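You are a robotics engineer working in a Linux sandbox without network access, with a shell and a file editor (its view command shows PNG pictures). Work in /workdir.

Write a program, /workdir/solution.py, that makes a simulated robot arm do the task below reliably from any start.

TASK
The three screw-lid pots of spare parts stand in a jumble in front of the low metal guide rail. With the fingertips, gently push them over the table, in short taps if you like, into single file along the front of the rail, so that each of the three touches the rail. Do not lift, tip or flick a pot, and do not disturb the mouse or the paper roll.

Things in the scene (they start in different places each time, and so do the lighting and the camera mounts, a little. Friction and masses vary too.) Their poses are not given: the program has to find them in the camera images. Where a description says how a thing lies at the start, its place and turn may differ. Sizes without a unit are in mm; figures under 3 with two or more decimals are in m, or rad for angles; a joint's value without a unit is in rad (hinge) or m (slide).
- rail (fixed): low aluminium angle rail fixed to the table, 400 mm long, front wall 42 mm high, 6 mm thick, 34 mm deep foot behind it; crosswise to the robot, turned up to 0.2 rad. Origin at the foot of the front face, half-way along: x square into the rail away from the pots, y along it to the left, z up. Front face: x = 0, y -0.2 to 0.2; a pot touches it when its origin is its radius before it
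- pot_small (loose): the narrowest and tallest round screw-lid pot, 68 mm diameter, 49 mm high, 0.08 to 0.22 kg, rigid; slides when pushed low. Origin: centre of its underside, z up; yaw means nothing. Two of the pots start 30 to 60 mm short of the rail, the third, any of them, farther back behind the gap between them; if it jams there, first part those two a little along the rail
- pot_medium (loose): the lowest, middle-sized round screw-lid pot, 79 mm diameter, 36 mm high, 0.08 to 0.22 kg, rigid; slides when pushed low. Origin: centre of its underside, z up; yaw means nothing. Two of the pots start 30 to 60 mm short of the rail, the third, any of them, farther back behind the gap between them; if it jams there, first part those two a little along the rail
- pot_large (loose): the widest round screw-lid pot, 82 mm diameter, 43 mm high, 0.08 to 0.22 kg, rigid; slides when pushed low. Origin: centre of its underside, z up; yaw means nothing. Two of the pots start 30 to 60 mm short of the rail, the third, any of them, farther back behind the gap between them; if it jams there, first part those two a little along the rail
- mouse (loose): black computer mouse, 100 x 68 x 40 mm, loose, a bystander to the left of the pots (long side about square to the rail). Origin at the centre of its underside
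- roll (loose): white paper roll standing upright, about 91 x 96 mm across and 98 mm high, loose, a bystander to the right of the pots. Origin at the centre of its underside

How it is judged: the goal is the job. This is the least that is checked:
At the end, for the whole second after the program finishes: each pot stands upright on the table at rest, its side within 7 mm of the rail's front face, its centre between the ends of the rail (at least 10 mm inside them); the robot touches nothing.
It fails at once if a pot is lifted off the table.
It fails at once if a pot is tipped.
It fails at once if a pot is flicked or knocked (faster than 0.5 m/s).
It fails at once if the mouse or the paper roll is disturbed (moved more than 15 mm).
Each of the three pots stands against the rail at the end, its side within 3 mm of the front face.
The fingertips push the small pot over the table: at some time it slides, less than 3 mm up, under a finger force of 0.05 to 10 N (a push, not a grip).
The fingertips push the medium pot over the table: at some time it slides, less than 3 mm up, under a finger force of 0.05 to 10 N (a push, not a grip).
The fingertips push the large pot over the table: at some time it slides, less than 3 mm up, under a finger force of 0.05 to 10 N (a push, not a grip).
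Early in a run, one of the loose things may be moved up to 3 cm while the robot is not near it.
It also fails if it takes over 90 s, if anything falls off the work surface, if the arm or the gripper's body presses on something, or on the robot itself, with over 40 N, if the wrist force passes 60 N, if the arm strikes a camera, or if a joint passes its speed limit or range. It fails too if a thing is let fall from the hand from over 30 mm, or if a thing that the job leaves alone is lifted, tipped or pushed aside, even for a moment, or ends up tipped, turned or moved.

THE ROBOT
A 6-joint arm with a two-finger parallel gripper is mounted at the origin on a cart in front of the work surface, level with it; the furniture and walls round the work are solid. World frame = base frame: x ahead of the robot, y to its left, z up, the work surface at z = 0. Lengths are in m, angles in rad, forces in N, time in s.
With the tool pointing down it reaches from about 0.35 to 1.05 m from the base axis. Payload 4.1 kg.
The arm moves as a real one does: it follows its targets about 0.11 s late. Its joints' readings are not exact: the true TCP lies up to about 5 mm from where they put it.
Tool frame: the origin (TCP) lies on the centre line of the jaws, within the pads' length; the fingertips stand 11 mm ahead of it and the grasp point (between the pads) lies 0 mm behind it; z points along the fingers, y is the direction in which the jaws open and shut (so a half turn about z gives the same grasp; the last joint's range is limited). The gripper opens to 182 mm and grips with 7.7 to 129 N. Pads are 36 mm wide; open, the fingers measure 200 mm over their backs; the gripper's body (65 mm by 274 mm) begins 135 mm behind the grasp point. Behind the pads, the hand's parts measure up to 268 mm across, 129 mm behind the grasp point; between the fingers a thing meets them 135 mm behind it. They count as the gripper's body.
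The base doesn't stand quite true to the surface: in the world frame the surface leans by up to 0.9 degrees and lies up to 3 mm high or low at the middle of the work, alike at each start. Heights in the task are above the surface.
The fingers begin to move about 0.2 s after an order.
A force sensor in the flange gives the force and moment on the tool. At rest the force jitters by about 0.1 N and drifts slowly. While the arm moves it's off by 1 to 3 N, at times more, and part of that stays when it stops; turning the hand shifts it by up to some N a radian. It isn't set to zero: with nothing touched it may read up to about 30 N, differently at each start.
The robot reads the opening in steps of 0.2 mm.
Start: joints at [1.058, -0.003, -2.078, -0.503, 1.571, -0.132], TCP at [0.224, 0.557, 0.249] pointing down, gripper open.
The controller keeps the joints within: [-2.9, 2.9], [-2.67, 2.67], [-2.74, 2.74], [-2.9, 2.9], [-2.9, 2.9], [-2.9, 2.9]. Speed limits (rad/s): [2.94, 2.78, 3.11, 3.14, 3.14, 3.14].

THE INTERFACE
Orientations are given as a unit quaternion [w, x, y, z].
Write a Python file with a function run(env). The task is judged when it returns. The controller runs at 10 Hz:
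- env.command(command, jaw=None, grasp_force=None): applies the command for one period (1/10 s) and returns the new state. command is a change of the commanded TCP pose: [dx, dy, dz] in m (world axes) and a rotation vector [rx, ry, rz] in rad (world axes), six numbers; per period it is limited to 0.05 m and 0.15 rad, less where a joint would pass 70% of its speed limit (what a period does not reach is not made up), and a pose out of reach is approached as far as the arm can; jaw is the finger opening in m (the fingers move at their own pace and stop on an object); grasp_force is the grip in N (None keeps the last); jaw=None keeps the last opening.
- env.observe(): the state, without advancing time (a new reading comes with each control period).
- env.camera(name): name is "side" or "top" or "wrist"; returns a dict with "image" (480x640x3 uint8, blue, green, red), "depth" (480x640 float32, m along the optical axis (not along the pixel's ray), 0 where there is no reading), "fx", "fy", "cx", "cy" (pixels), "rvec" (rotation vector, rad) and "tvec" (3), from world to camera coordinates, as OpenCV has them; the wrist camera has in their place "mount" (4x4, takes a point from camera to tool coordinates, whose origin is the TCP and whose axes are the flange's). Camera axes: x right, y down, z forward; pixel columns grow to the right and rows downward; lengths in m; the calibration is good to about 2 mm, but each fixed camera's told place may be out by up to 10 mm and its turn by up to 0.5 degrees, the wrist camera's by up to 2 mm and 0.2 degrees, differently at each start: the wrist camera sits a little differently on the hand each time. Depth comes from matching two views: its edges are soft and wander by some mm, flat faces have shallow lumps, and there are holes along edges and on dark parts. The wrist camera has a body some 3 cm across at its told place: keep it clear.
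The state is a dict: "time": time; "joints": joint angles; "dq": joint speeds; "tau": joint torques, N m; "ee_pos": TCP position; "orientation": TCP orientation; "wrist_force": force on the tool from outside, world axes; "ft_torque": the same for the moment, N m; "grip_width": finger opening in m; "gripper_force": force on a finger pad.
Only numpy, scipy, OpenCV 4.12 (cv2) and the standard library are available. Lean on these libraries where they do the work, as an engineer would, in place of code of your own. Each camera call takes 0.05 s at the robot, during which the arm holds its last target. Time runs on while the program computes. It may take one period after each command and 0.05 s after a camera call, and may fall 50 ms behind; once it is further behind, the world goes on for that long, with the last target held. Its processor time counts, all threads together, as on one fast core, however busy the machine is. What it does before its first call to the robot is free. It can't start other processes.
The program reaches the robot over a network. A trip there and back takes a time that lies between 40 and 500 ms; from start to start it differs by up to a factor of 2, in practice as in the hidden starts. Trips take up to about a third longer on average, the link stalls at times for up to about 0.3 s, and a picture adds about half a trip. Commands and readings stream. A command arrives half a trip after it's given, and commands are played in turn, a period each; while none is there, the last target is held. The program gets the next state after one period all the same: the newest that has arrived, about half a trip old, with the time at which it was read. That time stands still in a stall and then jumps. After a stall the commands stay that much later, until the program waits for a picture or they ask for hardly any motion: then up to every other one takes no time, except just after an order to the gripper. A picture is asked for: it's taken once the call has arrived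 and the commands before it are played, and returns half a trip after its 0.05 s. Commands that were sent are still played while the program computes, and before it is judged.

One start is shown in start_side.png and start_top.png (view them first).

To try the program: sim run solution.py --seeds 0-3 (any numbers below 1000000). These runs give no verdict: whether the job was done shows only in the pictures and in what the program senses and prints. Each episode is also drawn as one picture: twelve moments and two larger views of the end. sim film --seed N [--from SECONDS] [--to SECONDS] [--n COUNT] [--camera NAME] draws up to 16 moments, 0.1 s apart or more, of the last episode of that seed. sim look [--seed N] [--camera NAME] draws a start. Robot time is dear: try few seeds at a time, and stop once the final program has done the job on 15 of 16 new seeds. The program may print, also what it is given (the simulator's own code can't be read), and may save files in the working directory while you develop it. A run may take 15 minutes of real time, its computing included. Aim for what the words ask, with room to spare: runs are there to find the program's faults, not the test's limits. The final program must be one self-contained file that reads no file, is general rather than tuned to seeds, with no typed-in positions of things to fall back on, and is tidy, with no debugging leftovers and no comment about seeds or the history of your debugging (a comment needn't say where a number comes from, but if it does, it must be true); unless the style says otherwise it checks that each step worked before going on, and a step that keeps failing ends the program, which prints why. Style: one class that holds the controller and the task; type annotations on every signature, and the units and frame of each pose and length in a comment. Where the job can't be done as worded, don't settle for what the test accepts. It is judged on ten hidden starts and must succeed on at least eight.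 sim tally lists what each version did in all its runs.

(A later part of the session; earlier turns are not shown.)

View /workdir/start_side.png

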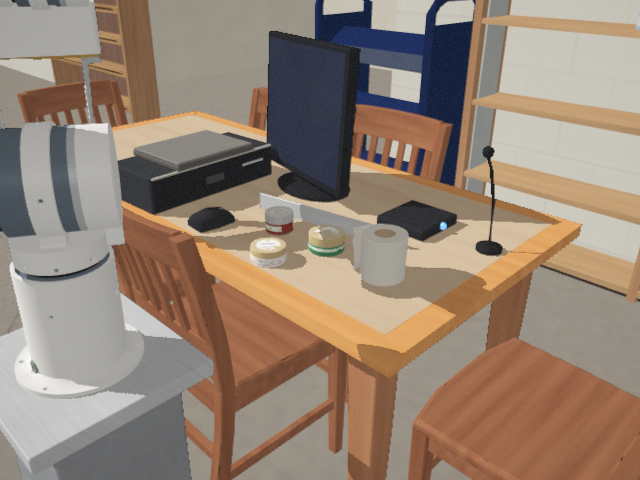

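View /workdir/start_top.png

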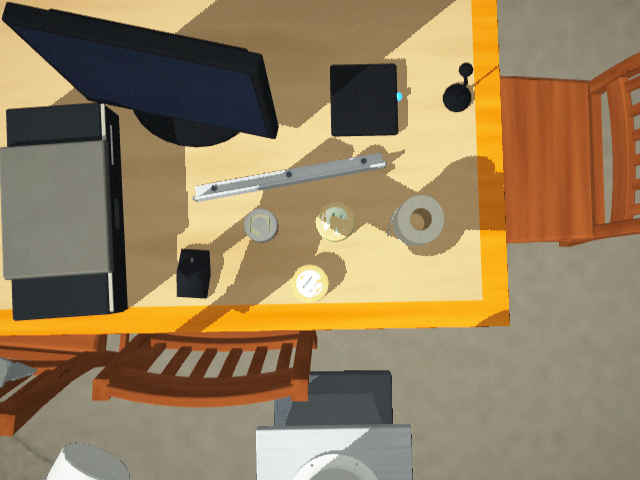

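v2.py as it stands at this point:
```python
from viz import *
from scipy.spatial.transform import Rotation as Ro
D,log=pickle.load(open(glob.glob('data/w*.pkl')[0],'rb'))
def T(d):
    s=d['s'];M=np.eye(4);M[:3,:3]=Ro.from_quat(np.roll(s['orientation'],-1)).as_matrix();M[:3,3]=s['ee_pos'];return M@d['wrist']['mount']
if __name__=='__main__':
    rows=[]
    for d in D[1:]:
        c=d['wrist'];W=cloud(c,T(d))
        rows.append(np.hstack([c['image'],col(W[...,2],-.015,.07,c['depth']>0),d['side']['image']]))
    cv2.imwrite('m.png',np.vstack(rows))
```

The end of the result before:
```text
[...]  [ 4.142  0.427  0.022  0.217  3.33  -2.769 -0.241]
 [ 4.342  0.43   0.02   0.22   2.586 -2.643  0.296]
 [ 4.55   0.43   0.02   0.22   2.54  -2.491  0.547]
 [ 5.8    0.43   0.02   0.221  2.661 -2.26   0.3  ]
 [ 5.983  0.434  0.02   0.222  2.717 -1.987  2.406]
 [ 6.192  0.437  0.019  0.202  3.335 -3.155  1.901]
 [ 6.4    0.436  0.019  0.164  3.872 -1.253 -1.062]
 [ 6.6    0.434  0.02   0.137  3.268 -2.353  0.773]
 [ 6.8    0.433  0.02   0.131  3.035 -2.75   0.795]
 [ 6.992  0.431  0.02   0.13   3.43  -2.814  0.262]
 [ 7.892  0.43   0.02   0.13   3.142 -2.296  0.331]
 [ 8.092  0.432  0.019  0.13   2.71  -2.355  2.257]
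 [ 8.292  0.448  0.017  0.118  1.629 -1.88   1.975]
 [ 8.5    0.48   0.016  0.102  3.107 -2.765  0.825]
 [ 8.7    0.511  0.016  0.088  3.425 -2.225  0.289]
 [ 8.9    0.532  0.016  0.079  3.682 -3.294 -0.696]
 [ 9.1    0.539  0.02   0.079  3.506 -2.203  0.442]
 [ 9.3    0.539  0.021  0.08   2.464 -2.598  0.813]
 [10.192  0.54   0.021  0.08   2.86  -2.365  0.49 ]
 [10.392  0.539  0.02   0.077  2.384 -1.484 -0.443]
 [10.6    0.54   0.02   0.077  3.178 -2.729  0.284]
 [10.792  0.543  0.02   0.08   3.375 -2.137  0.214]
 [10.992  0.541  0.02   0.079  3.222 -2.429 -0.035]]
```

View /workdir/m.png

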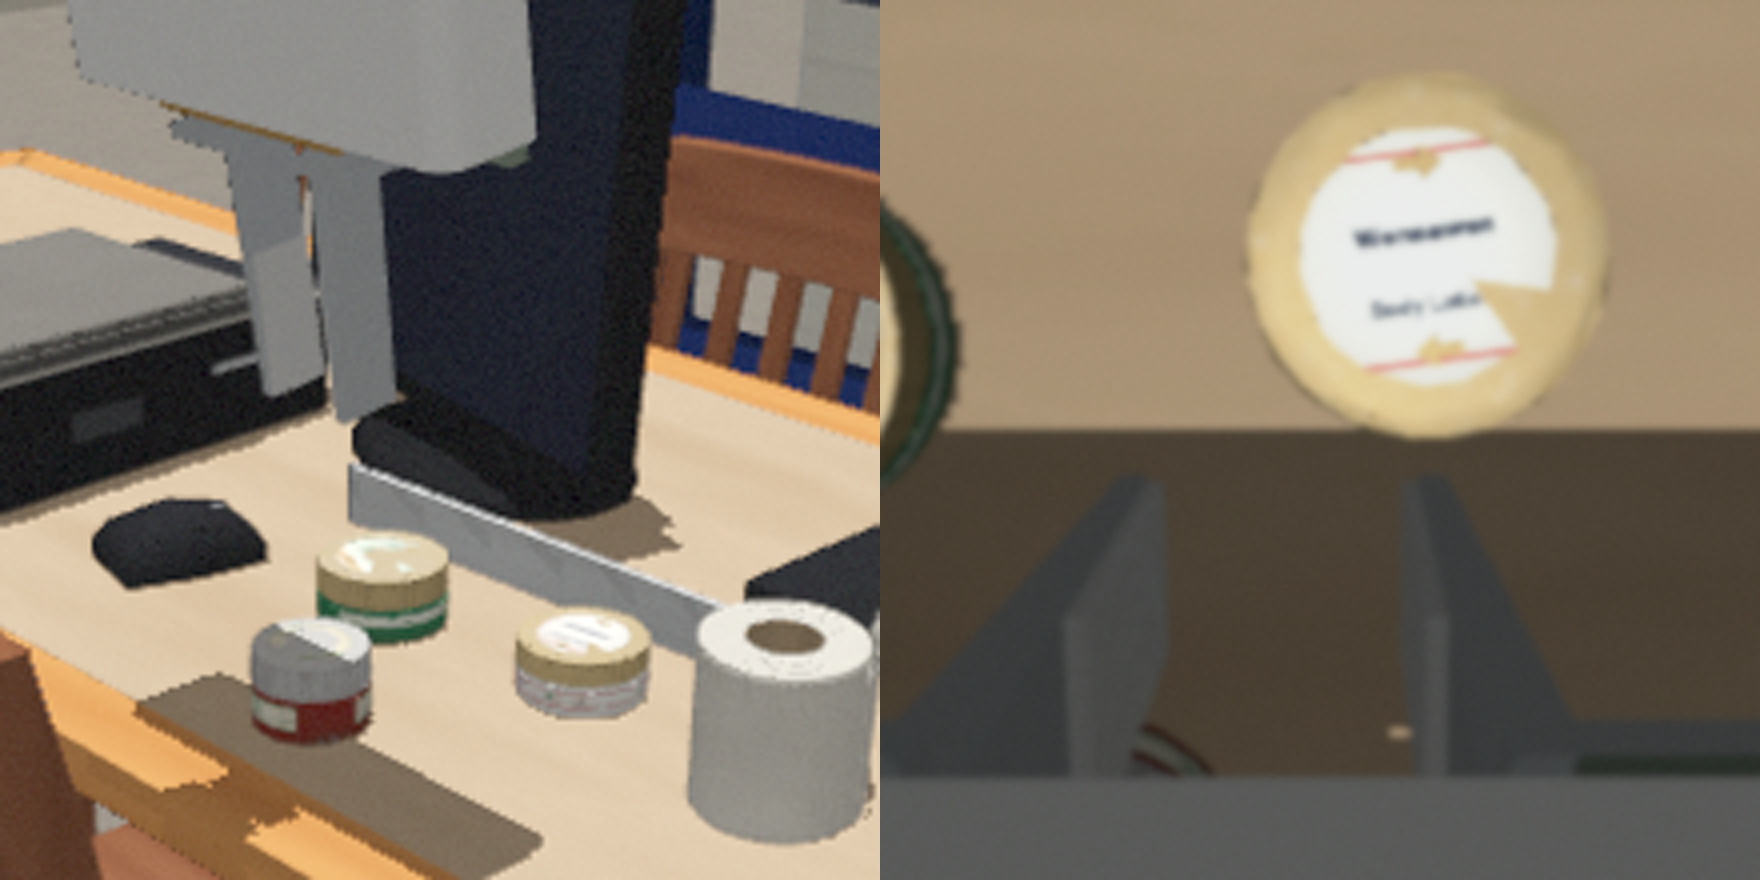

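```bash
cd /workdir; cat > t1.py <<'E'
from v2 import *
from scipy.optimize import least_squares
np.set_printoptions(precision=1,suppress=True,linewidth=170)
for d in D[1:]:
    c=dict(d['wrist']);c['depth']=cv2.medianBlur(c['depth'],3);W=cloud(c,T(d))[c['depth']>0]
    S=W[::20];S=S[abs(S[:,2])<.03];A=np.c_[S[:,:2],np.ones(len(S))];k=np.ones(len(S),bool)
    for tol in(.012,.006,.003,.002):
        pl=np.linalg.lstsq(A[k],S[k,2],rcond=None)[0];k=abs(A@pl-S[:,2])<tol
    print('plane',pl*1e3,'z at',pl@[.55,.05,1]*1e3,'sd',np.std((A@pl-S[:,2])[k])*1e3)
    h=W[:,2]-W[:,:2]@pl[:2]-pl[2]
    for g,r,H in(([.465,.06],.034,.049),([.608,-.015],.0395,.036),([.587,.135],.041,.043)):
        g=np.array(g)
        m=(np.linalg.norm(W[:,:2]-g,axis=1)<.015)&(h<.06)
        if m.sum()<50: continue
        hh=np.median(h[m])
        for it in range(3):
            q=W[abs(h-H)<.005,:2]-g;rad=np.hypot(*q.T);k=rad<r+.008;q=q[k];rad=rad[k]
            sec=((np.arctan2(q[:,1],q[:,0])+np.pi)/2/np.pi*36).astype(int)%36
            rim=np.array([q[sec==s][np.argmax(rad[sec==s])] for s in np.unique(sec)])
            f=least_squares(lambda p:np.hypot(*(rim-p[:2]).T)-p[2],[0,0,r],loss='cauchy',f_scale=.001);g=g+f.x[:2]
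        print('  pot',r,g*1e3,'r',f.x[2]*1e3,'h',hh*1e3,'res',np.median(abs(f.fun))*1e3)
    m=(abs(W[:,0]-.69)<.03)&(abs(W[:,1]-.07)<.17)&(h>.036)&(h<.05)
    if m.sum()<100: continue
    p=np.polyfit(W[m,1]-.07,W[m,0],1);print('  rail',p*1e3)
    e=W[:,0]-np.polyval(p,W[:,1]-.07)+p[1]
    for lo in np.arange(.008,.044,.006):
        m=(abs(e-.69)<.02)&(abs(W[:,1]-.07)<.17)&(h>lo)&(h<lo+.006)
        print('     ',round(lo,3),m.sum(),np.percentile(e[m],[5,25,50,75,95])*1e3 if m.any() else '')
E
python3 t1.py
```

```text
plane [ 8.1  8.8 -8.1] z at -3.2396642077623627 sd 0.4787617662422367
  pot 0.034 [458.8  68.1] r 33.21086274580637 h 49.96999347443657 res 0.36190910175540325
  pot 0.0395 [602.3  -9.3] r 38.77774933223065 h 36.65235519553269 res 0.7218183767178122
  pot 0.041 [583.5 142.6] r 40.32566211538684 h 43.35633361275824 res 0.5283835933898098
  rail [-34.3 681.4]
      0.008 719 [679.3 679.8 680.3 700.9 704.8]
      0.014 673 [679.  679.6 680.  680.7 699. ]
      0.02 681 [678.7 679.4 680.  680.6 696.1]
      0.026 666 [678.5 679.2 679.7 680.3 690.5]
      0.032 870 [678.6 679.3 679.8 680.9 689. ]
      0.038 1471 [679.1 680.1 681.  682.6 684.5]
plane [ 7.9  8.8 -7. ] z at -2.2371006700383465 sd 0.40897924099924277
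  pot 0.034 [457.8  67.3] r 33.593952926510916 h 50.00989703556127 res 0.4223938148678712
  pot 0.0395 [602.2 -10.6] r 39.255826953639904 h 36.57031901475903 res 0.4247987467508353
  pot 0.041 [583.3 141.8] r 40.82774799175821 h 43.23753421523824 res 0.34171680165193463
  rail [-25.  679.2]
      0.008 1127 [678.  678.6 679.1 679.7 680.4]
      0.014 1186 [677.9 678.6 679.  679.7 680.4]
      0.02 1249 [677.8 678.6 679.1 679.6 680.4]
      0.026 1333 [677.6 678.6 679.1 679.6 680.4]
      0.032 1337 [677.7 678.3 679.  679.6 680.3]
      0.038 1074 [677.9 678.6 679.2 679.9 681.3]
plane [ 5.9  7.8 -5.3] z at -1.669921053916811 sd 0.3717066929035024
  pot 0.0395 [601.7  -9.9] r 38.642660704276636 h 36.56377511981166 res 0.2625008011651643
  pot 0.041 [582.5 142.4] r 41.12057000129001 h 43.28277339284098 res 0.48063720276619526
  rail [-33.  680.2]
      0.008 1293 [677.8 678.2 678.7 697.3 703.1]
      0.014 1013 [677.7 678.1 678.4 678.9 694.3]
      0.02 1026 [677.7 678.1 678.5 678.8 691.6]
      0.026 1103 [677.8 678.2 678.5 678.8 688.5]
      0.032 1301 [677.9 678.2 678.5 679.  686.5]
      0.038 3128 [678.2 678.9 680.  681.6 683.3]
plane [ 7.3  8.4 -5.3] z at -0.908815154458821 sd 0.39578058734877736
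  pot 0.0395 [601. -10.] r 38.75438299031669 h 36.52845366999115 res 0.30230203882453816
  pot 0.041 [582.1 142.7] r 41.03835521968007 h 43.10496863057016 res 0.5724584578061866
  rail [-31.1 680.5]
      0.008 1286 [678.  678.7 680.  697.8 703.1]
      0.014 890 [677.8 678.4 678.8 679.8 691.4]
      0.02 849 [677.9 678.3 678.6 679.1 689.3]
      0.026 907 [677.9 678.3 678.6 679.1 687.2]
      0.032 1119 [678.  678.3 678.7 684.2 685.9]
      0.038 3657 [678.3 679.2 680.4 681.8 683.4]
```

```bash
cd /workdir; cat > solution.py <<'E'
"""Push three pots over the table into single file against a guide rail.

The top camera finds the rail roughly; the wrist camera then measures rail, pots and
bystanders. The two outer pots go to the rail first, far enough apart for the third,
which follows into the gap. A pot rides in the notch between the half-open fingertips,
and its last millimetres are made by feel. The scene is measured anew after each stroke.

Units: m, rad, N, s. Frames:
  world  the robot's base: x ahead, y left, z up.
  rail   on the table: origin half-way along the front face, x into the rail, y left.
  hand   on the table under the TCP: x where the fingers' edges face, y along the jaws.
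A "pose" is [x, y, z, yaw, tilt]: the TCP in the world frame, the heading of the hand's
x axis from world x, and the tilt from straight down (positive: the fingertips lead).
A "height" is measured from the table's surface.
"""
from typing import Any

import cv2
import numpy as np
from scipy import ndimage
from scipy.optimize import least_squares
from scipy.spatial import cKDTree
from scipy.spatial.transform import Rotation

Array = np.ndarray
Record = dict[str, Any]


class PotPusher:
    """Arm controller, perception and plan for lining the pots up at the rail."""

    # Scene (m).
    NAMES = ("small pot", "medium pot", "large pot")
    RADII = np.array([0.034, 0.0395, 0.041])
    HEIGHTS = np.array([0.049, 0.036, 0.043])
    RAIL_LENGTH = 0.4

    # Hand (m, hand frame; the tip lies along the fingers from the TCP).
    TIP = 0.011
    PAD_HALF_WIDTH = 0.018
    FINGER_THICKNESS = 0.011  # at the height of a pot's lid
    NOTCH = 0.046  # jaw opening for a forward stroke, well under any pot's diameter

    # Arm (m), fitted to its joint and TCP readings.
    SHOULDER_HEIGHT, UPPER_ARM, FOREARM = 0.3116, 0.4483, 0.4265
    WRIST_OFFSET, WRIST_LINK, WRIST_TO_TCP = 0.0787, 0.2227, 0.3045
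    MAX_ELBOW = 2.68  # rad, short of the joint's limit

    # Motion.
    PERIOD = 0.1  # s
    TRAVEL_SPEED, DESCENT_SPEED, PUSH_SPEED = 0.25, 0.09, 0.04  # m/s
    TURN_SPEED = 0.7  # rad/s
    TILT = 0.12  # rad: the fingertips meet a pot first, and low
    SURVEY_X, SURVEY_HEIGHT = -0.27, 0.23  # m: TCP in the rail frame
    HOVER_HEIGHT, PUSH_HEIGHT = 0.075, 0.010  # m: lowest corner of the fingers
    JAM_FORCE, TOUCH_FORCE = 10.0, 3.0  # N

    # Plan.
    STANDOFF = 0.008  # m from the fingers to a pot when they come down
    PAUSE_GAP = 0.006  # m from a pot to the rail where the hand stops to measure
    SIDE_ROOM, MIN_SIDE_ROOM = 0.008, 0.002  # m on each side of the middle pot
    POT_MARGIN, BYSTANDER_MARGIN, END_MARGIN = 0.005, 0.015, 0.025  # m
    MAX_SLANT = 0.6  # rad between a stroke and the rail's normal
    MAX_SKEW = 0.35  # rad between a stroke and the hand's heading
    GAP_TOLERANCE = 0.002  # m: largest measured gap of a pot that is at the rail
    MAX_FAILURES = 3  # failed tries in a row
    LAST_START = 78.0  # s: no stroke begins later

    def __init__(self, env: Any) -> None:
        self.env = env
        self.state: Record = env.observe()
        self.jaw = self.NOTCH  # m
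        axis = self._orientation().as_matrix()[:, 0]
        self.pose = np.r_[self.state["ee_pos"], np.arctan2(axis[1], axis[0]), 0.0]  # commanded
        self.table = np.zeros(3)  # world: the surface is z = table . [x, y, 1]
        self.rail_origin = np.zeros(2)  # m, world
        self.rail_yaw = 0.0  # rad, of rail x from world x
        self.pots = np.zeros((3, 2))  # centres, m, world
        self.bystanders = cKDTree(np.empty((0, 2)))  # their outlines, m, rail frame
        self.seated = [False] * 3  # pushed up to the rail and still there

    # ------------------------------------------------------------------ task

    def run(self) -> None:
        """Do the job, or print why it cannot be finished."""
        try:
            self._retry(self._find_rail)
            failures = 0
            while True:
                self._retry(self._survey)
                if all(self.seated):
                    break
                if self.state["time"] > self.LAST_START:
                    raise RuntimeError("out of time")
                stroke = self._plan()
                try:
                    self._perform(stroke)
                    failures = 0
                except RuntimeError as error:
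                    failures += 1
                    print(f"{self.NAMES[stroke['pot']]}: {error}")
                    if failures == self.MAX_FAILURES:
                        raise
        except RuntimeError as error:
            print(f"Stopped: {error}")
            return
        gaps = ", ".join(f"{name} {1e3 * self._gap(i):.1f} mm" for i, name in enumerate(self.NAMES))
        print(f"Done at {self.state['time']:.1f} s. Measured gaps to the rail: {gaps}")

    def _retry(self, step: Any) -> None:
        """Call a step until it raises no error, a few times at most."""
        for tries_left in reversed(range(self.MAX_FAILURES)):
            try:
                return step()
            except RuntimeError as error:
                if not tries_left:
                    raise
                print(f"Trying again: {error}")

    def _survey(self) -> None:
        """Measure the whole scene with the wrist camera from above."""
        self.jaw = self.NOTCH
        xy = self._to_world(np.array([self.SURVEY_X, 0.0]))
        self._move(self._pose_at(xy, self.SURVEY_HEIGHT, self.rail_yaw), self.TRAVEL_SPEED)
        points, solid = self._look()
        for i in range(3):
            self.pots[i] = self._fit_pot(points, i, self._find_pot(points, i))
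        self._fit_rail(points)
        self._map_bystanders(points[solid])
        self.seated = [was and self._gap(i) < self.GAP_TOLERANCE for i, was in enumerate(self.seated)]

    def _perform(self, stroke: Record) -> None:
        """Come down beside a pot, push it along the stroke and rise clear of it."""
        i = stroke["pot"]
        self.jaw = stroke["jaw"]
        yaw = self.rail_yaw + stroke["yaw"]  # rad, world
        path = self._to_world(stroke["hand_path"])  # m, world
        self._move(self._pose_at(path[0], self.HOVER_HEIGHT, yaw), self.TRAVEL_SPEED)
        path[0] += self._check_landing(i)
        self.seated[i] = False
        back = np.zeros(2)  # m, world: the way out of contact
        try:
            self._move(self._pose_at(path[0], self.PUSH_HEIGHT, yaw), self.DESCENT_SPEED, guarded=True)
            back = self.STANDOFF * self._unit(path[0] - path[1])
            for xy in path[1:]:
                self._move(self._pose_at(xy, self.PUSH_HEIGHT, yaw), self.PUSH_SPEED, guarded=True)
            if stroke["forward"]:
                back = -self.STANDOFF * self._heading(yaw)
                self._seat(i, self._to_world(stroke["goal"]))
                self.seated[i] = True
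        finally:
            xy = self.pose[:2] + back
            self._move(self._pose_at(xy, self.PUSH_HEIGHT, yaw), self.PUSH_SPEED)
            self._move(self._pose_at(xy, self.HOVER_HEIGHT, yaw), self.TRAVEL_SPEED)

    def _check_landing(self, i: int) -> Array:
        """Check the place under the hovering fingers; return pot i's shift (m, world)."""
        points, solid = self._look()
        centre = self._fit_pot(points, i, self.pots[i])
        shift = centre - self.pots[i]
        if np.linalg.norm(shift) > 0.006:
            raise RuntimeError("it is not where it was last seen")
        self.pots[i] = centre
        things = points[solid & (points[:, 2] > 0.015), :2]
        things = things[np.linalg.norm(things - centre, axis=1) > self.RADII[i] + 0.004]
        x, y = np.abs((things - self.pose[:2] - shift) @ self._turn(self.pose[3])).T
        under = (x < self.PAD_HALF_WIDTH + 0.002) & (
            np.abs(y - (self.jaw + self.FINGER_THICKNESS) / 2) < self.FINGER_THICKNESS / 2 + 0.002)
        if under.sum() > 10:
            raise RuntimeError("something stands under the fingers")
        if abs(self.state["grip_width"] - self.jaw) > 0.003:
            raise RuntimeError("the jaws did not reach their opening")
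        return shift

    def _seat(self, i: int, expected: Array) -> None:
        """Push pot i from about `expected` (m, world) until the rail is felt."""
        points, _ = self._look()
        self.pots[i] = self._fit_pot(points, i, expected)
        self._fit_rail(points)
        if np.linalg.norm(self.pots[i] - expected) > 0.008:
            raise RuntimeError("it did not follow the fingers")
        normal = self._heading(self.rail_yaw)
        start, yaw, gap = self.pose[:2].copy(), self.pose[3], self._gap(i)
        rest = self.state["wrist_force"][:2] @ normal
        for travel in np.arange(max(gap - 0.0015, 0.0), gap + 0.005, 0.0005):
            self._move(self._pose_at(start + travel * normal, self.PUSH_HEIGHT, yaw), 0.01, guarded=True)
            self._hold(4)
            if rest - self.state["wrist_force"][:2] @ normal > self.TOUCH_FORCE:
                return
        raise RuntimeError("the rail was not felt")

    # ------------------------------------------------------------------ plan (rail frame)

    def _plan(self) -> Record:
        """Choose the next stroke: the outer pots first, leaving room for the middle one."""
        pots = self._to_rail(self.pots)
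        right, middle, left = np.argsort(pots[:, 1])
        radii = self.RADII

        def slot(y_right: float, y_left: float) -> tuple[float, float]:
            """Centre of the gap and the middle pot's room on each side in it (m)."""
            low, high = y_right + radii[right], y_left - radii[left]
            return (low + high) / 2, (high - low) / 2 - radii[middle]

        def cost(pair: tuple[Record, Record]) -> float:
            y, room = slot(pair[0]["y"], pair[1]["y"])
            tight = max(self.SIDE_ROOM - room, 0.0) / (self.SIDE_ROOM - self.MIN_SIDE_ROOM)
            return pair[0]["cost"] + pair[1]["cost"] + 2.5 * tight**2 + 3 * abs(y - pots[middle, 1])

        if self.seated[middle] and self.seated[right] != self.seated[left]:
            loose = left if self.seated[right] else right
            options = [self._forward(loose, pots[loose], pots[loose, 1], self.PAUSE_GAP, 0.0)]
        else:
            rights, lefts = self._routes(right, -1), self._routes(left, 1)
            if not rights or not lefts:
                raise RuntimeError("no room for the fingers beside an outer pot")
            best = min(((a, b) for a in rights for b in lefts), key=cost)
            options = [route["first"] for route in best if route["first"]]
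            if not options:
                y, room = slot(pots[right, 1], pots[left, 1])
                if room < self.MIN_SIDE_ROOM:
                    raise RuntimeError("the outer pots cannot be parted far enough")
                options = [self._forward(middle, pots[middle], y, 0.05, 0.0)]
        options = [stroke for stroke in options if stroke]
        if not options:
            raise RuntimeError("no clear way to push the next pot")
        return max(options, key=lambda stroke: stroke["room"])

    def _routes(self, i: int, side: int) -> list[Record]:
        """Ways to bring outer pot i to the rail; `side` is the sign of outward y.

        Each has the pot's final y (m), a cost (about 1 per stroke) and its first stroke.
        """
        start = self._to_rail(self.pots[i])
        routes = [{"y": start[1], "cost": 0.0, "first": None}] if self.seated[i] else []
        reach = max(self._gap(i) - self.PAUSE_GAP, 0.0) * np.tan(self.MAX_SLANT)
        for shift in (0.0, 0.012, 0.02, 0.03, 0.04, 0.055):
            parted = start + [0.0, side * shift]
            sideways = self._sideways(i, start, parted) if shift else None
            if shift and not sideways:
                break
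            for slant in np.arange(0.0, min(reach, 0.04) + 1e-6, 0.004):
                y = parted[1] + side * slant
                forward = self._forward(i, parted, y, self.PAUSE_GAP, self.POT_MARGIN)
                if forward and abs(y) < self.RAIL_LENGTH / 2 - self.END_MARGIN:
                    total = forward["cost"] + (sideways["cost"] if sideways else 0.0)
                    routes.append({"y": y, "cost": total, "first": sideways or forward})
        return routes

    def _forward(self, i: int, start: Array, y: float, straight: float, margin: float) -> Record | None:
        """Best stroke in the fingers' notch from `start` to the rail at `y`, if one is clear.

        The pot goes aslant until it is `straight` from the rail, then square to it.
        All lengths in m, rail frame.
        """
        radius = self.RADII[i]
        goal = np.array([max(-radius - self.PAUSE_GAP, start[0]), y])
        bend = np.array([max(-radius - straight, start[0]), y])
        if bend[0] - start[0] < 0.002:
            bend[1] = goal[1] = start[1]
        slant = np.arctan2(bend[1] - start[1], max(bend[0] - start[0], 0.002))
        pot_path = np.array([start, bend, goal] if goal[0] - bend[0] > 0.002 else [start, goal])
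        seat = self.PAD_HALF_WIDTH + np.sqrt(radius**2 - (self.NOTCH / 2)**2)  # TCP to pot centre
        strokes = []
        for yaw in self.MAX_SKEW * np.linspace(-1, 1, 5):
            if abs(yaw - slant) <= self.MAX_SKEW:
                hand_path = pot_path - seat * self._heading(yaw)
                hand_path[0] -= self.STANDOFF * self._heading(slant)
                hand_path[0] -= self._overhang(i, hand_path[0], yaw) * self._heading(yaw)
                awkward = 0.3 * slant**2 + yaw**2 + (yaw - slant)**2
                strokes.append(self._stroke(i, pot_path, hand_path, yaw, self.NOTCH, margin, awkward))
        return min(filter(None, strokes), key=lambda stroke: stroke["cost"], default=None)

    def _sideways(self, i: int, start: Array, goal: Array) -> Record | None:
        """Stroke along the rail with the shut fingers' back, if it is clear (m, rail frame)."""
        pot_path = np.array([start, goal])
        way = self._unit(goal - start)
        hand_path = pot_path - (self.RADII[i] + self.FINGER_THICKNESS) * way - [0.004, 0.0]
        hand_path[0] -= self.STANDOFF * way
        return self._stroke(i, pot_path, hand_path, 0.0, 0.0, self.POT_MARGIN, 3 * abs(goal[1] - start[1]))

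    def _stroke(self, i: int, pot_path: Array, hand_path: Array, yaw: float, jaw: float,
                margin: float, awkward: float) -> Record | None:
        """Rate a stroke; None if pot or fingers would come too near anything else.

        Paths (pot centre, TCP) and `yaw` are in the rail frame. `margin` (m) is what must
        stay free to the other pots, and "room" (m) is the least that is left over.
        """
        across = jaw / 2 + np.array([0.0, self.FINGER_THICKNESS])
        along = np.linspace(-self.PAD_HALF_WIDTH - 0.003, self.PAD_HALF_WIDTH, 4)
        outline = np.stack(np.meshgrid(along, np.r_[across, -across]), -1).reshape(-1, 2)
        fingers = (self._sample(hand_path)[:, None] + outline @ self._turn(yaw).T).reshape(-1, 2)
        centres = self._sample(pot_path)
        swept = np.vstack([fingers, centres])
        size = np.r_[np.zeros(len(fingers)), np.full(len(centres), self.RADII[i])]
        others = np.arange(3) != i
        to_pots = np.linalg.norm(swept[:, None] - self._to_rail(self.pots[others]), axis=2) - self.RADII[others]
        to_bystanders = self.bystanders.query(swept, distance_upper_bound=0.08)[0]
        room = min((to_pots.min(axis=1) - size).min() - margin,
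                   (to_bystanders - size).min() - self.BYSTANDER_MARGIN)
        if room < 0:
            return None
        return {"pot": i, "forward": jaw > 0, "jaw": jaw, "yaw": yaw, "hand_path": hand_path,
                "goal": pot_path[-1], "room": room, "cost": 1 + awkward + 1.5 * np.exp(-room / 0.004)}

    def _overhang(self, i: int, xy: Array, yaw: float) -> float:
        """How far (m) fingers at `xy`, `yaw` (rail frame) lean out at the lid of pot i."""
        tilt = self._pose_at(self._to_world(xy), self.PUSH_HEIGHT, self.rail_yaw + yaw)[4]
        return max(-np.tan(tilt), 0.0) * (self.HEIGHTS[i] - self.PUSH_HEIGHT - self.TIP)

    # ------------------------------------------------------------------ perception
    # "points" are rows of [world x, world y, height], in m.

    def _find_rail(self) -> None:
        """Find the rail roughly in the top camera, as the longest thin ridge on the table."""
        shot = self.env.camera("top")
        to_world = np.eye(4)
        to_world[:3, :3] = cv2.Rodrigues(np.asarray(shot["rvec"]))[0].T
        to_world[:3, 3] = -to_world[:3, :3] @ shot["tvec"]
        depth = cv2.medianBlur(shot["depth"], 3)
        cloud = self._cloud(shot, depth, to_world)
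        self._fit_table(cloud[depth > 0])
        height = np.where(depth > 0, cloud[..., 2] - self._table_z(cloud[..., :2]), 0.0)
        ground = ndimage.grey_opening(height, size=13)
        ridge = (np.abs(ground) < 0.012) & (height > 0.018) & (height < 0.06)
        ridge &= ~ndimage.binary_dilation(ground > 0.015, iterations=4)
        xy = cloud[ridge][:, :2]
        if len(xy) < 100:
            raise RuntimeError("the rail is not in the top picture")
        best = np.empty((0, 2))
        for yaw in np.linspace(-0.3, 0.3, 41):
            x = xy @ self._heading(yaw)
            counts, edges = np.histogram(x, np.arange(x.min(), x.max() + 0.008, 0.004))
            on_line = np.abs(x - edges[counts.argmax()] - 0.002) < 0.008
            if on_line.sum() > len(best):
                best = xy[on_line]
        slope, offset = np.polyfit(best[:, 1], best[:, 0], 1)
        low, high = np.percentile(best[:, 1], [1, 99])
        if abs((high - low) * np.hypot(1, slope) - self.RAIL_LENGTH) > 0.05:
            raise RuntimeError("no ridge in the top picture is as long as the rail")
        self.rail_origin = np.array([offset + slope * (low + high) / 2, (low + high) / 2])
        self.rail_yaw = -np.arctan(slope)

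    def _look(self) -> tuple[Array, Array]:
        """Points seen by the wrist camera, less the hand, and which are off any depth edge."""
        self._hold(3)
        shot = self.env.camera("wrist")
        self._hold(1)
        depth = cv2.medianBlur(shot["depth"], 3)
        kernel = np.ones((3, 3), np.uint8)
        step = cv2.dilate(depth, kernel) - cv2.erode(np.where(depth > 0, depth, np.float32(9)), kernel)
        tool = self._cloud(shot, depth, np.asarray(shot["mount"]))
        hand = (tool[..., 2] < self.TIP + 0.004) & (np.abs(tool[..., 0]) < 0.04) & (
            (np.abs(tool[..., 1]) < self.state["grip_width"] / 2 + 0.02) | (tool[..., 2] < -0.1))
        keep = (depth > 0) & (cv2.dilate((hand & (depth > 0)).astype(np.uint8), kernel, iterations=2) == 0)
        points = tool[keep] @ self._orientation().as_matrix().T + self.state["ee_pos"]
        self._fit_table(points)
        points[:, 2] -= self._table_z(points[:, :2])
        return points, step[keep] < 0.01

    def _fit_table(self, cloud: Array) -> None:
        """Fit the table's plane to a cloud of world points (m)."""
        cloud = cloud[::23]
        cloud = cloud[np.abs(cloud[:, 2]) < 0.03]
        if len(cloud) < 500:
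            raise RuntimeError("too little of the table is in view")
        terms = np.c_[cloud[:, :2], np.ones(len(cloud))]
        plane = np.array([0.0, 0.0, np.median(cloud[:, 2])])
        for tolerance in (0.012, 0.006, 0.004, 0.003):
            near = np.abs(terms @ plane - cloud[:, 2]) < tolerance
            plane = np.linalg.lstsq(terms[near], cloud[near, 2], rcond=None)[0]
        self.table = plane

    def _find_pot(self, points: Array, i: int) -> Array:
        """Rough centre (m, world) of pot i: a flat disc of its height before the rail."""
        cell, corner, shape = 0.003, np.array([-0.36, -0.3]), (120, 200)  # m, rail frame
        points = points[::2]
        index = np.floor((self._to_rail(points[:, :2]) - corner) / cell).astype(int)
        inside = ((index >= 0) & (index < shape)).all(axis=1)
        votes = np.zeros(shape, np.float32)
        votes[tuple(index[inside].T)] = -1
        votes[tuple(index[inside & (np.abs(points[:, 2] - self.HEIGHTS[i]) < 0.003)].T)] = 1
        size = 2 * int(self.RADII[i] / cell) - 1
        disc = cv2.getStructuringElement(cv2.MORPH_ELLIPSE, (size, size)).astype(np.float32)
        score = cv2.filter2D(votes, -1, disc / disc.sum(), borderType=cv2.BORDER_CONSTANT)
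        if score.max() < 0.3:
            raise RuntimeError(f"the {self.NAMES[i]} is not in view")
        return self._to_world(corner + cell * (np.array(np.unravel_index(score.argmax(), shape)) + 0.5))

    def _fit_pot(self, points: Array, i: int, centre: Array) -> Array:
        """Centre (m, world) of pot i from the rim of its lid, given a rough `centre`."""
        radius = self.RADII[i]
        lid = points[np.abs(points[:, 2] - self.HEIGHTS[i]) < 0.005, :2]
        lid = lid[np.linalg.norm(lid - centre, axis=1) < radius + 0.02]
        lid = lid[self._to_rail(lid)[:, 0] < -0.002]
        for reach in (0.012, 0.005, 0.003):
            spokes = lid - centre
            spokes = spokes[np.linalg.norm(spokes, axis=1) < radius + reach]
            spokes = spokes[np.argsort(-np.linalg.norm(spokes, axis=1))]
            sectors = np.floor(np.arctan2(spokes[:, 1], spokes[:, 0]) * 18 / np.pi)
            rim = spokes[np.unique(sectors, return_index=True)[1]]
            if len(rim) < 16:
                raise RuntimeError(f"the {self.NAMES[i]} is not where it should be")
            fit = least_squares(lambda c: 1e3 * (np.linalg.norm(rim - c, axis=1) - radius),
                                np.zeros(2), loss="cauchy", x_scale=1e-3, ftol=1e-4)
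            centre = centre + fit.x
        if (np.abs(fit.fun) < 2.0).sum() < 16:
            raise RuntimeError(f"the rim of the {self.NAMES[i]} is not clearly seen")
        return centre

    def _fit_rail(self, points: Array) -> None:
        """Correct the rail frame by the points on the rail's front face."""
        face = points[(points[:, 2] > 0.012) & (points[:, 2] < 0.033), :2]
        face = face[(np.linalg.norm(face[:, None] - self.pots, axis=2) > self.RADII + 0.012).all(axis=1)]
        x, y = self._to_rail(face).T
        stations = []
        for at in np.arange(-0.18, 0.181, 0.015):
            near = x[(np.abs(y - at) < 0.0075) & (np.abs(x) < 0.03)]
            if len(near) >= 10:
                stations.append((np.percentile(near, 30), at))
        if len(stations) < 6:
            raise RuntimeError("too little of the rail is in view")
        x, y = np.array(stations).T
        fit = least_squares(lambda line: 1e3 * (line[0] + line[1] * y - x), [np.median(x), 0.0],
                            loss="cauchy", x_scale=[1e-3, 1e-2], ftol=1e-4)
        if (np.abs(fit.fun) < 1.5).sum() < 6:
            raise RuntimeError("the rail's face is not clearly seen")
        self.rail_origin = self._to_world(np.array([fit.x[0], 0.0]))
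        self.rail_yaw -= np.arctan(fit.x[1])

    def _map_bystanders(self, points: Array) -> None:
        """Record whatever else stands before the rail."""
        xy = points[(points[:, 2] > 0.01) & (points[:, 2] < 0.15), :2]
        xy = self._to_rail(xy[(np.linalg.norm(xy[:, None] - self.pots, axis=2) > self.RADII + 0.012).all(axis=1)])
        xy = xy[(xy[:, 0] < -0.008) & (np.abs(xy[:, 1]) < 0.35)]
        cells, counts = np.unique(np.round(xy / 0.004), axis=0, return_counts=True)
        self.bystanders = cKDTree(0.004 * cells[counts >= 3])

    @staticmethod
    def _cloud(shot: Record, depth: Array, transform: Array) -> Array:
        """Each pixel's point (m) in the frame that `transform` (4x4) takes camera points to."""
        rows, columns = np.indices(depth.shape, np.float32)
        camera = cv2.merge([(columns - float(shot["cx"])) / float(shot["fx"]) * depth,
                            (rows - float(shot["cy"])) / float(shot["fy"]) * depth, depth])
        return cv2.transform(camera, transform[:3])

    # ------------------------------------------------------------------ controller

    def _pose_at(self, xy: Array, height: float, yaw: float) -> Array:
        """Pose over `xy` (m, world) with the fingers' lowest corner at `height` (m)."""
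        tilt = self._max_tilt(np.r_[xy, height + self.TIP], yaw)
        drop = self.TIP * np.cos(tilt) + self.PAD_HALF_WIDTH * abs(np.sin(tilt))
        return np.r_[xy, self._table_z(xy) + height + drop, yaw, tilt]

    def _max_tilt(self, position: Array, yaw: float) -> float:
        """Largest tilt up to TILT (rad) that the elbow allows at a TCP `position` (m, world).

        Near the base the hand has to lean away from it, so the tilt turns negative.
        """
        tilts = np.linspace(self.TILT, -0.45, 58)
        wrist = position[:2] - self.WRIST_TO_TCP * np.outer(np.sin(tilts), self._heading(yaw))
        out = np.sqrt((wrist**2).sum(axis=1) - self.WRIST_OFFSET**2) - self.WRIST_LINK * np.cos(tilts)
        up = (position[2] - self.SHOULDER_HEIGHT + self.WRIST_TO_TCP * np.cos(tilts)
              - self.WRIST_LINK * np.sin(tilts))
        folded = np.sqrt(self.UPPER_ARM**2 + self.FOREARM**2
                         + 2 * self.UPPER_ARM * self.FOREARM * np.cos(self.MAX_ELBOW))
        return float(np.interp(folded, np.maximum.accumulate(np.hypot(out, up)), tilts))

    def _move(self, goal: Array, speed: float, guarded: bool = False) -> None:
        """Move straight to the pose `goal` at up to `speed` (m/s), with soft ends.

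        A guarded move stops with an error if the hand meets resistance.
        """
        start, rest = self.pose.copy(), self.state["wrist_force"]
        duration = max(np.linalg.norm(goal[:3] - start[:3]) / speed,
                       np.abs(goal[3:] - start[3:]).max() / self.TURN_SPEED) / self.PERIOD
        ramp = min(duration, 4.0)  # periods
        ticks = np.arange(max(np.ceil(duration + ramp), 1)) + 0.5
        pace = np.minimum(np.minimum(ticks, ticks[::-1]), max(ramp, 1.0))
        for share in np.cumsum(pace) / pace.sum():
            pose = start + share * (goal - start)
            pose[4] = min(pose[4], self._max_tilt(pose[:3], pose[3]))
            turn = self._rotation(pose) * self._rotation(self.pose).inv()
            self.state = self.env.command(np.r_[pose[:3] - self.pose[:3], turn.as_rotvec()], jaw=self.jaw)
            self.pose = pose
            if guarded and np.linalg.norm(self.state["wrist_force"] - rest) > self.JAM_FORCE:
                raise RuntimeError("the hand met resistance")

    def _hold(self, periods: int) -> None:
        """Keep the commanded pose for some control periods."""
        for _ in range(periods):
            self.state = self.env.command(np.zeros(6), jaw=self.jaw)

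    def _orientation(self) -> Rotation:
        """The measured turn from the tool frame to the world."""
        return Rotation.from_quat(np.roll(self.state["orientation"], -1))

    # ------------------------------------------------------------------ geometry

    def _gap(self, i: int) -> float:
        """Distance (m) from the side of pot i to the rail's front face."""
        return float(-self._to_rail(self.pots[i])[0] - self.RADII[i])

    def _table_z(self, xy: Array) -> Array:
        """World z (m) of the table's surface under `xy` (m, world)."""
        return xy @ self.table[:2] + self.table[2]

    def _to_rail(self, xy: Array) -> Array:
        """World points (m) in the rail frame."""
        return (xy - self.rail_origin) @ self._turn(self.rail_yaw)

    def _to_world(self, xy: Array) -> Array:
        """Rail-frame points (m) in the world frame."""
        return xy @ self._turn(self.rail_yaw).T + self.rail_origin

    @staticmethod
    def _rotation(pose: Array) -> Rotation:
        """The turn from the tool frame to the world at a pose."""
        return Rotation.from_euler("ZYX", [pose[3], -pose[4], np.pi])

    @staticmethod
    def _sample(path: Array) -> Array:
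        """Points along a path of straight legs (m, any frame), at most 10 mm apart."""
        return np.vstack([np.linspace(a, b, 2 + int(np.linalg.norm(b - a) / 0.01))
                          for a, b in zip(path[:-1], path[1:])])

    @staticmethod
    def _turn(yaw: float) -> Array:
        """Matrix of a turn by `yaw` (rad) in the plane."""
        return np.array([[np.cos(yaw), -np.sin(yaw)], [np.sin(yaw), np.cos(yaw)]])

    @staticmethod
    def _heading(yaw: float) -> Array:
        """Unit vector at `yaw` (rad) from the x axis."""
        return np.array([np.cos(yaw), np.sin(yaw)])

    @staticmethod
    def _unit(vector: Array) -> Array:
        """The vector scaled to length 1."""
        return vector / np.linalg.norm(vector)


def run(env: Any) -> None:
    """Line the three pots up against the rail."""
    PotPusher(env).run()
E
cat > t2.py <<'E'
from v2 import *
import time
from solution import *
np.set_printoptions(precision=4,suppress=True,linewidth=170)
class Env:
    def __init__(s,d): s.d=d
    def observe(s): return s.d['s']
    def camera(s,n): return s.d[n]
    def command(s,*a,**k): return s.d['s']
for f in sorted(glob.glob('data/p*.pkl')):
    p=PotPusher(Env(pickle.load(open(f,'rb'))));t=time.time();p._find_rail();print(p.rail_origin,p.rail_yaw,p.table,time.time()-t)
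p=PotPusher(Env(D[0]));p._find_rail();print(p.rail_origin,p.rail_yaw)
p.env=Env(D[1]);p._move=lambda *a,**k:None
t=time.time();p._survey();print(time.time()-t,p.rail_origin,p.rail_yaw,p._to_rail(p.pots),p.bystanders.n)
t=time.time();print(p._plan(),time.time()-t)
o=np.zeros((400,800,3),np.uint8)
for x,y in p.bystanders.data: cv2.circle(o,(int(400-y*1e3),int(-x*1e3+20)),2,(0,0,255),-1)
for (x,y),r in zip(p._to_rail(p.pots),p.RADII): cv2.circle(o,(int(400-y*1e3),int(-x*1e3+20)),int(r*1e3),(255,255,255))
cv2.imwrite('m.png',o)
for x in (.32,.34,.36,.38,.4,.44,.48): print(x,p._pose_at(np.array([x,0]),.01,0),p._pose_at(np.array([x,0]),.23,0))
E
python3 t2.py
```

View /workdir/m.png

```text
[0.6679 0.0043] 0.18508697731164414 [ 0.0105  0.01   -0.0091] 0.10294103622436523
[0.688  0.0655] 0.03155476502931533 [ 0.0098 -0.0024 -0.0028] 0.05593705177307129
[0.6621 0.0054] -0.16620134362579564 [ 0.0158  0.0067 -0.002 ] 0.045125484466552734
[ 0.6803 -0.0468] -0.2074186398784109 [ 0.0106  0.0036 -0.0012] 0.05383443832397461
[0.688  0.0655] 0.03155476502931533
0.1363532543182373 [0.6797 0.0653] 0.03358287212467607 [[-0.2212  0.01  ]
 [-0.0795 -0.0715]
 [-0.0934  0.0807]] 726
{'pot': np.int64(1), 'forward': True, 'jaw': 0.046, 'yaw': np.float64(0.0), 'hand_path': array([[-0.1377, -0.0715],
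       [-0.0956, -0.0715]]), 'goal': array([-0.0455, -0.0715]), 'room': np.float64(0.03953195982086017), 'cost': np.float64(1.0000765531836853)} 0.15227174758911133
0.32 [ 0.32    0.      0.0203  0.     -0.3011] [0.32   0.     0.2375 0.     0.12  ]
0.34 [ 0.34    0.      0.0197  0.     -0.2505] [0.34   0.     0.2377 0.     0.12  ]
0.36 [ 0.36    0.      0.0191  0.     -0.1989] [0.36   0.     0.2379 0.     0.12  ]
0.38 [ 0.38    0.      0.0184  0.     -0.1459] [0.38  0.    0.238 0.    0.12 ]
0.4 [ 0.4     0.      0.0177  0.     -0.0908] [0.4    0.     0.2382 0.     0.12  ]
0.44 [0.44   0.     0.017  0.     0.0297] [0.44   0.     0.2385 0.     0.12  ]
0.48 [0.48   0.     0.0188 0.     0.12  ] [0.48   0.     0.2388 0.     0.12  ]
```

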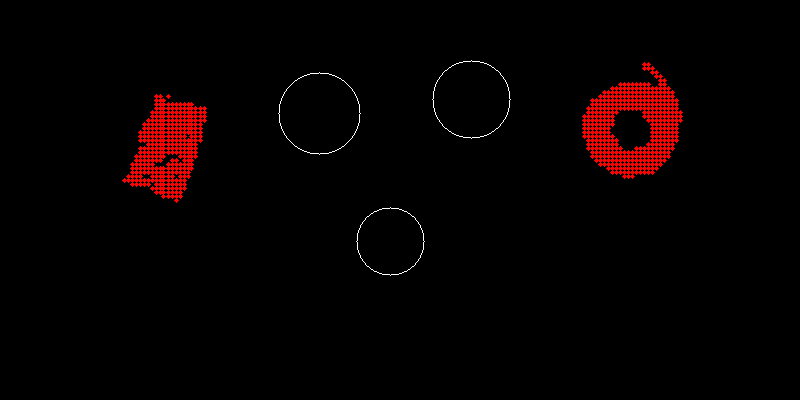

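```bash
cd /workdir; python3 - <<'E'
s=open('solution.py').read()
s=s.replace("""        ramp = min(duration, 4.0)  # periods
""","""        slack = self._max_tilt(start[:3], start[3]) - start[4]  # rad, left from the start pose
        ramp = min(duration, 4.0)  # periods
""")
s=s.replace("pose[4] = min(pose[4], self._max_tilt(pose[:3], pose[3]))","pose[4] = self._max_tilt(pose[:3], pose[3]) - (1 - share) * slack")
open('solution.py','w').write(s)
E
cat > tail.py <<'E'


import pickle,time as _t
class Dev(PotPusher):
    def _plan(self):
        s=super()._plan()
        print(f"t={self.state['time']:.1f} pots",(self._to_rail(self.pots)*1e3).round(1).tolist(),'rail',self.rail_origin.round(4),round(self.rail_yaw,3),self.seated)
        print('   plan',s['pot'],'fwd' if s['forward'] else 'SIDE','yaw',s['yaw'],'goal',(s['goal']*1e3).round(1),'room',round(s['room']*1e3,1),'start',self._to_world(s['hand_path'][0]).round(3))
        return s
    def _seat(self,i,e):
        self.env.mark('seat')
        try: super()._seat(i,e)
        finally:
            self.env.mark('end');print(f"   seat t={self.state['time']:.1f} gap {self._gap(i)*1e3:.1f} off",((self.pots[i]-e)*1e3).round(1))
class Log:
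    def __init__(s,env): s.env=env;s.log=[];s.pics=[];s.marks=[];s.p=None
    def mark(s,m): s.marks.append((m,len(s.log)))
    def observe(s): return s.env.observe()
    def camera(s,n):
        c=s.env.camera(n);s.pics.append((n,len(s.log),c));return c
    def command(s,c,**k):
        st=s.env.command(c,**k);s.log.append((np.array(c),s.p.pose.copy(),st));return st
def run(env):
    L=Log(env);L.p=p=Dev(L)
    try: p.run()
    finally:
        print('final',(p._to_rail(p.pots)*1e3).round(1).tolist(),'q3',min(l[2]['joints'][2] for l in L.log).round(3))
        f=f'/workdir/data/r{int(_t.time()*100)%10000000}.pkl';print(f)
        pickle.dump((L.log,L.pics,L.marks),open(f,'wb'))
E
cat solution.py tail.py > dev.py; sim run dev.py --seeds 3
```

```text
seed 3: ran (47.26 s, 0.14 s of it while the program computed)
  peaks (forces smoothed over 0.04 s; joint_speed as a share of its limit): {'wrist_N': 11.07, 'joint_speed': 0.35}
  printed:
    t=3.6 pots [[-220.3, 10.5], [-79.0, -72.2], [-92.7, 79.6]] rail [0.6794 0.0653] 0.031 [False, False, False]
       plan 1 fwd yaw 0.0 goal [-45.5 -72.2] room 39.9 start [ 0.545 -0.011]
       seat t=13.0 gap 7.4 off [-2.2 -0.3]
    t=16.2 pots [[-219.3, 8.9], [-39.5, -73.1], [-93.2, 79.8]] rail [0.6779 0.0652] 0.031 [False, True, False]
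       plan 2 fwd yaw 0.175 goal [-47.   91.8] room 18.2 start [0.524 0.129]
       seat t=25.9 gap 8.8 off [-2.5 -0.7]
    t=29.2 pots [[-220.7, 9.8], [-39.7, -72.5], [-40.9, 92.8]] rail [0.6789 0.0652] 0.031 [False, True, True]
       plan 0 fwd yaw 0.0 goal [-40.    9.4] room 8.4 start [0.405 0.067]
       seat t=42.5 gap 8.2 off [-2.9 -0.7]
    Done at 45.8 s. Measured gaps to the rail: small pot 0.6 mm, medium pot 0.4 mm, large pot -0.1 mm
    final [[-34.6, 11.6], [-39.9, -72.1], [-40.9, 93.7]] q3 -2.681
    /workdir/data/r1706944.pkl
seed 3 drawn, picture: /workdir/pics/film_6_3.png
1 run
```

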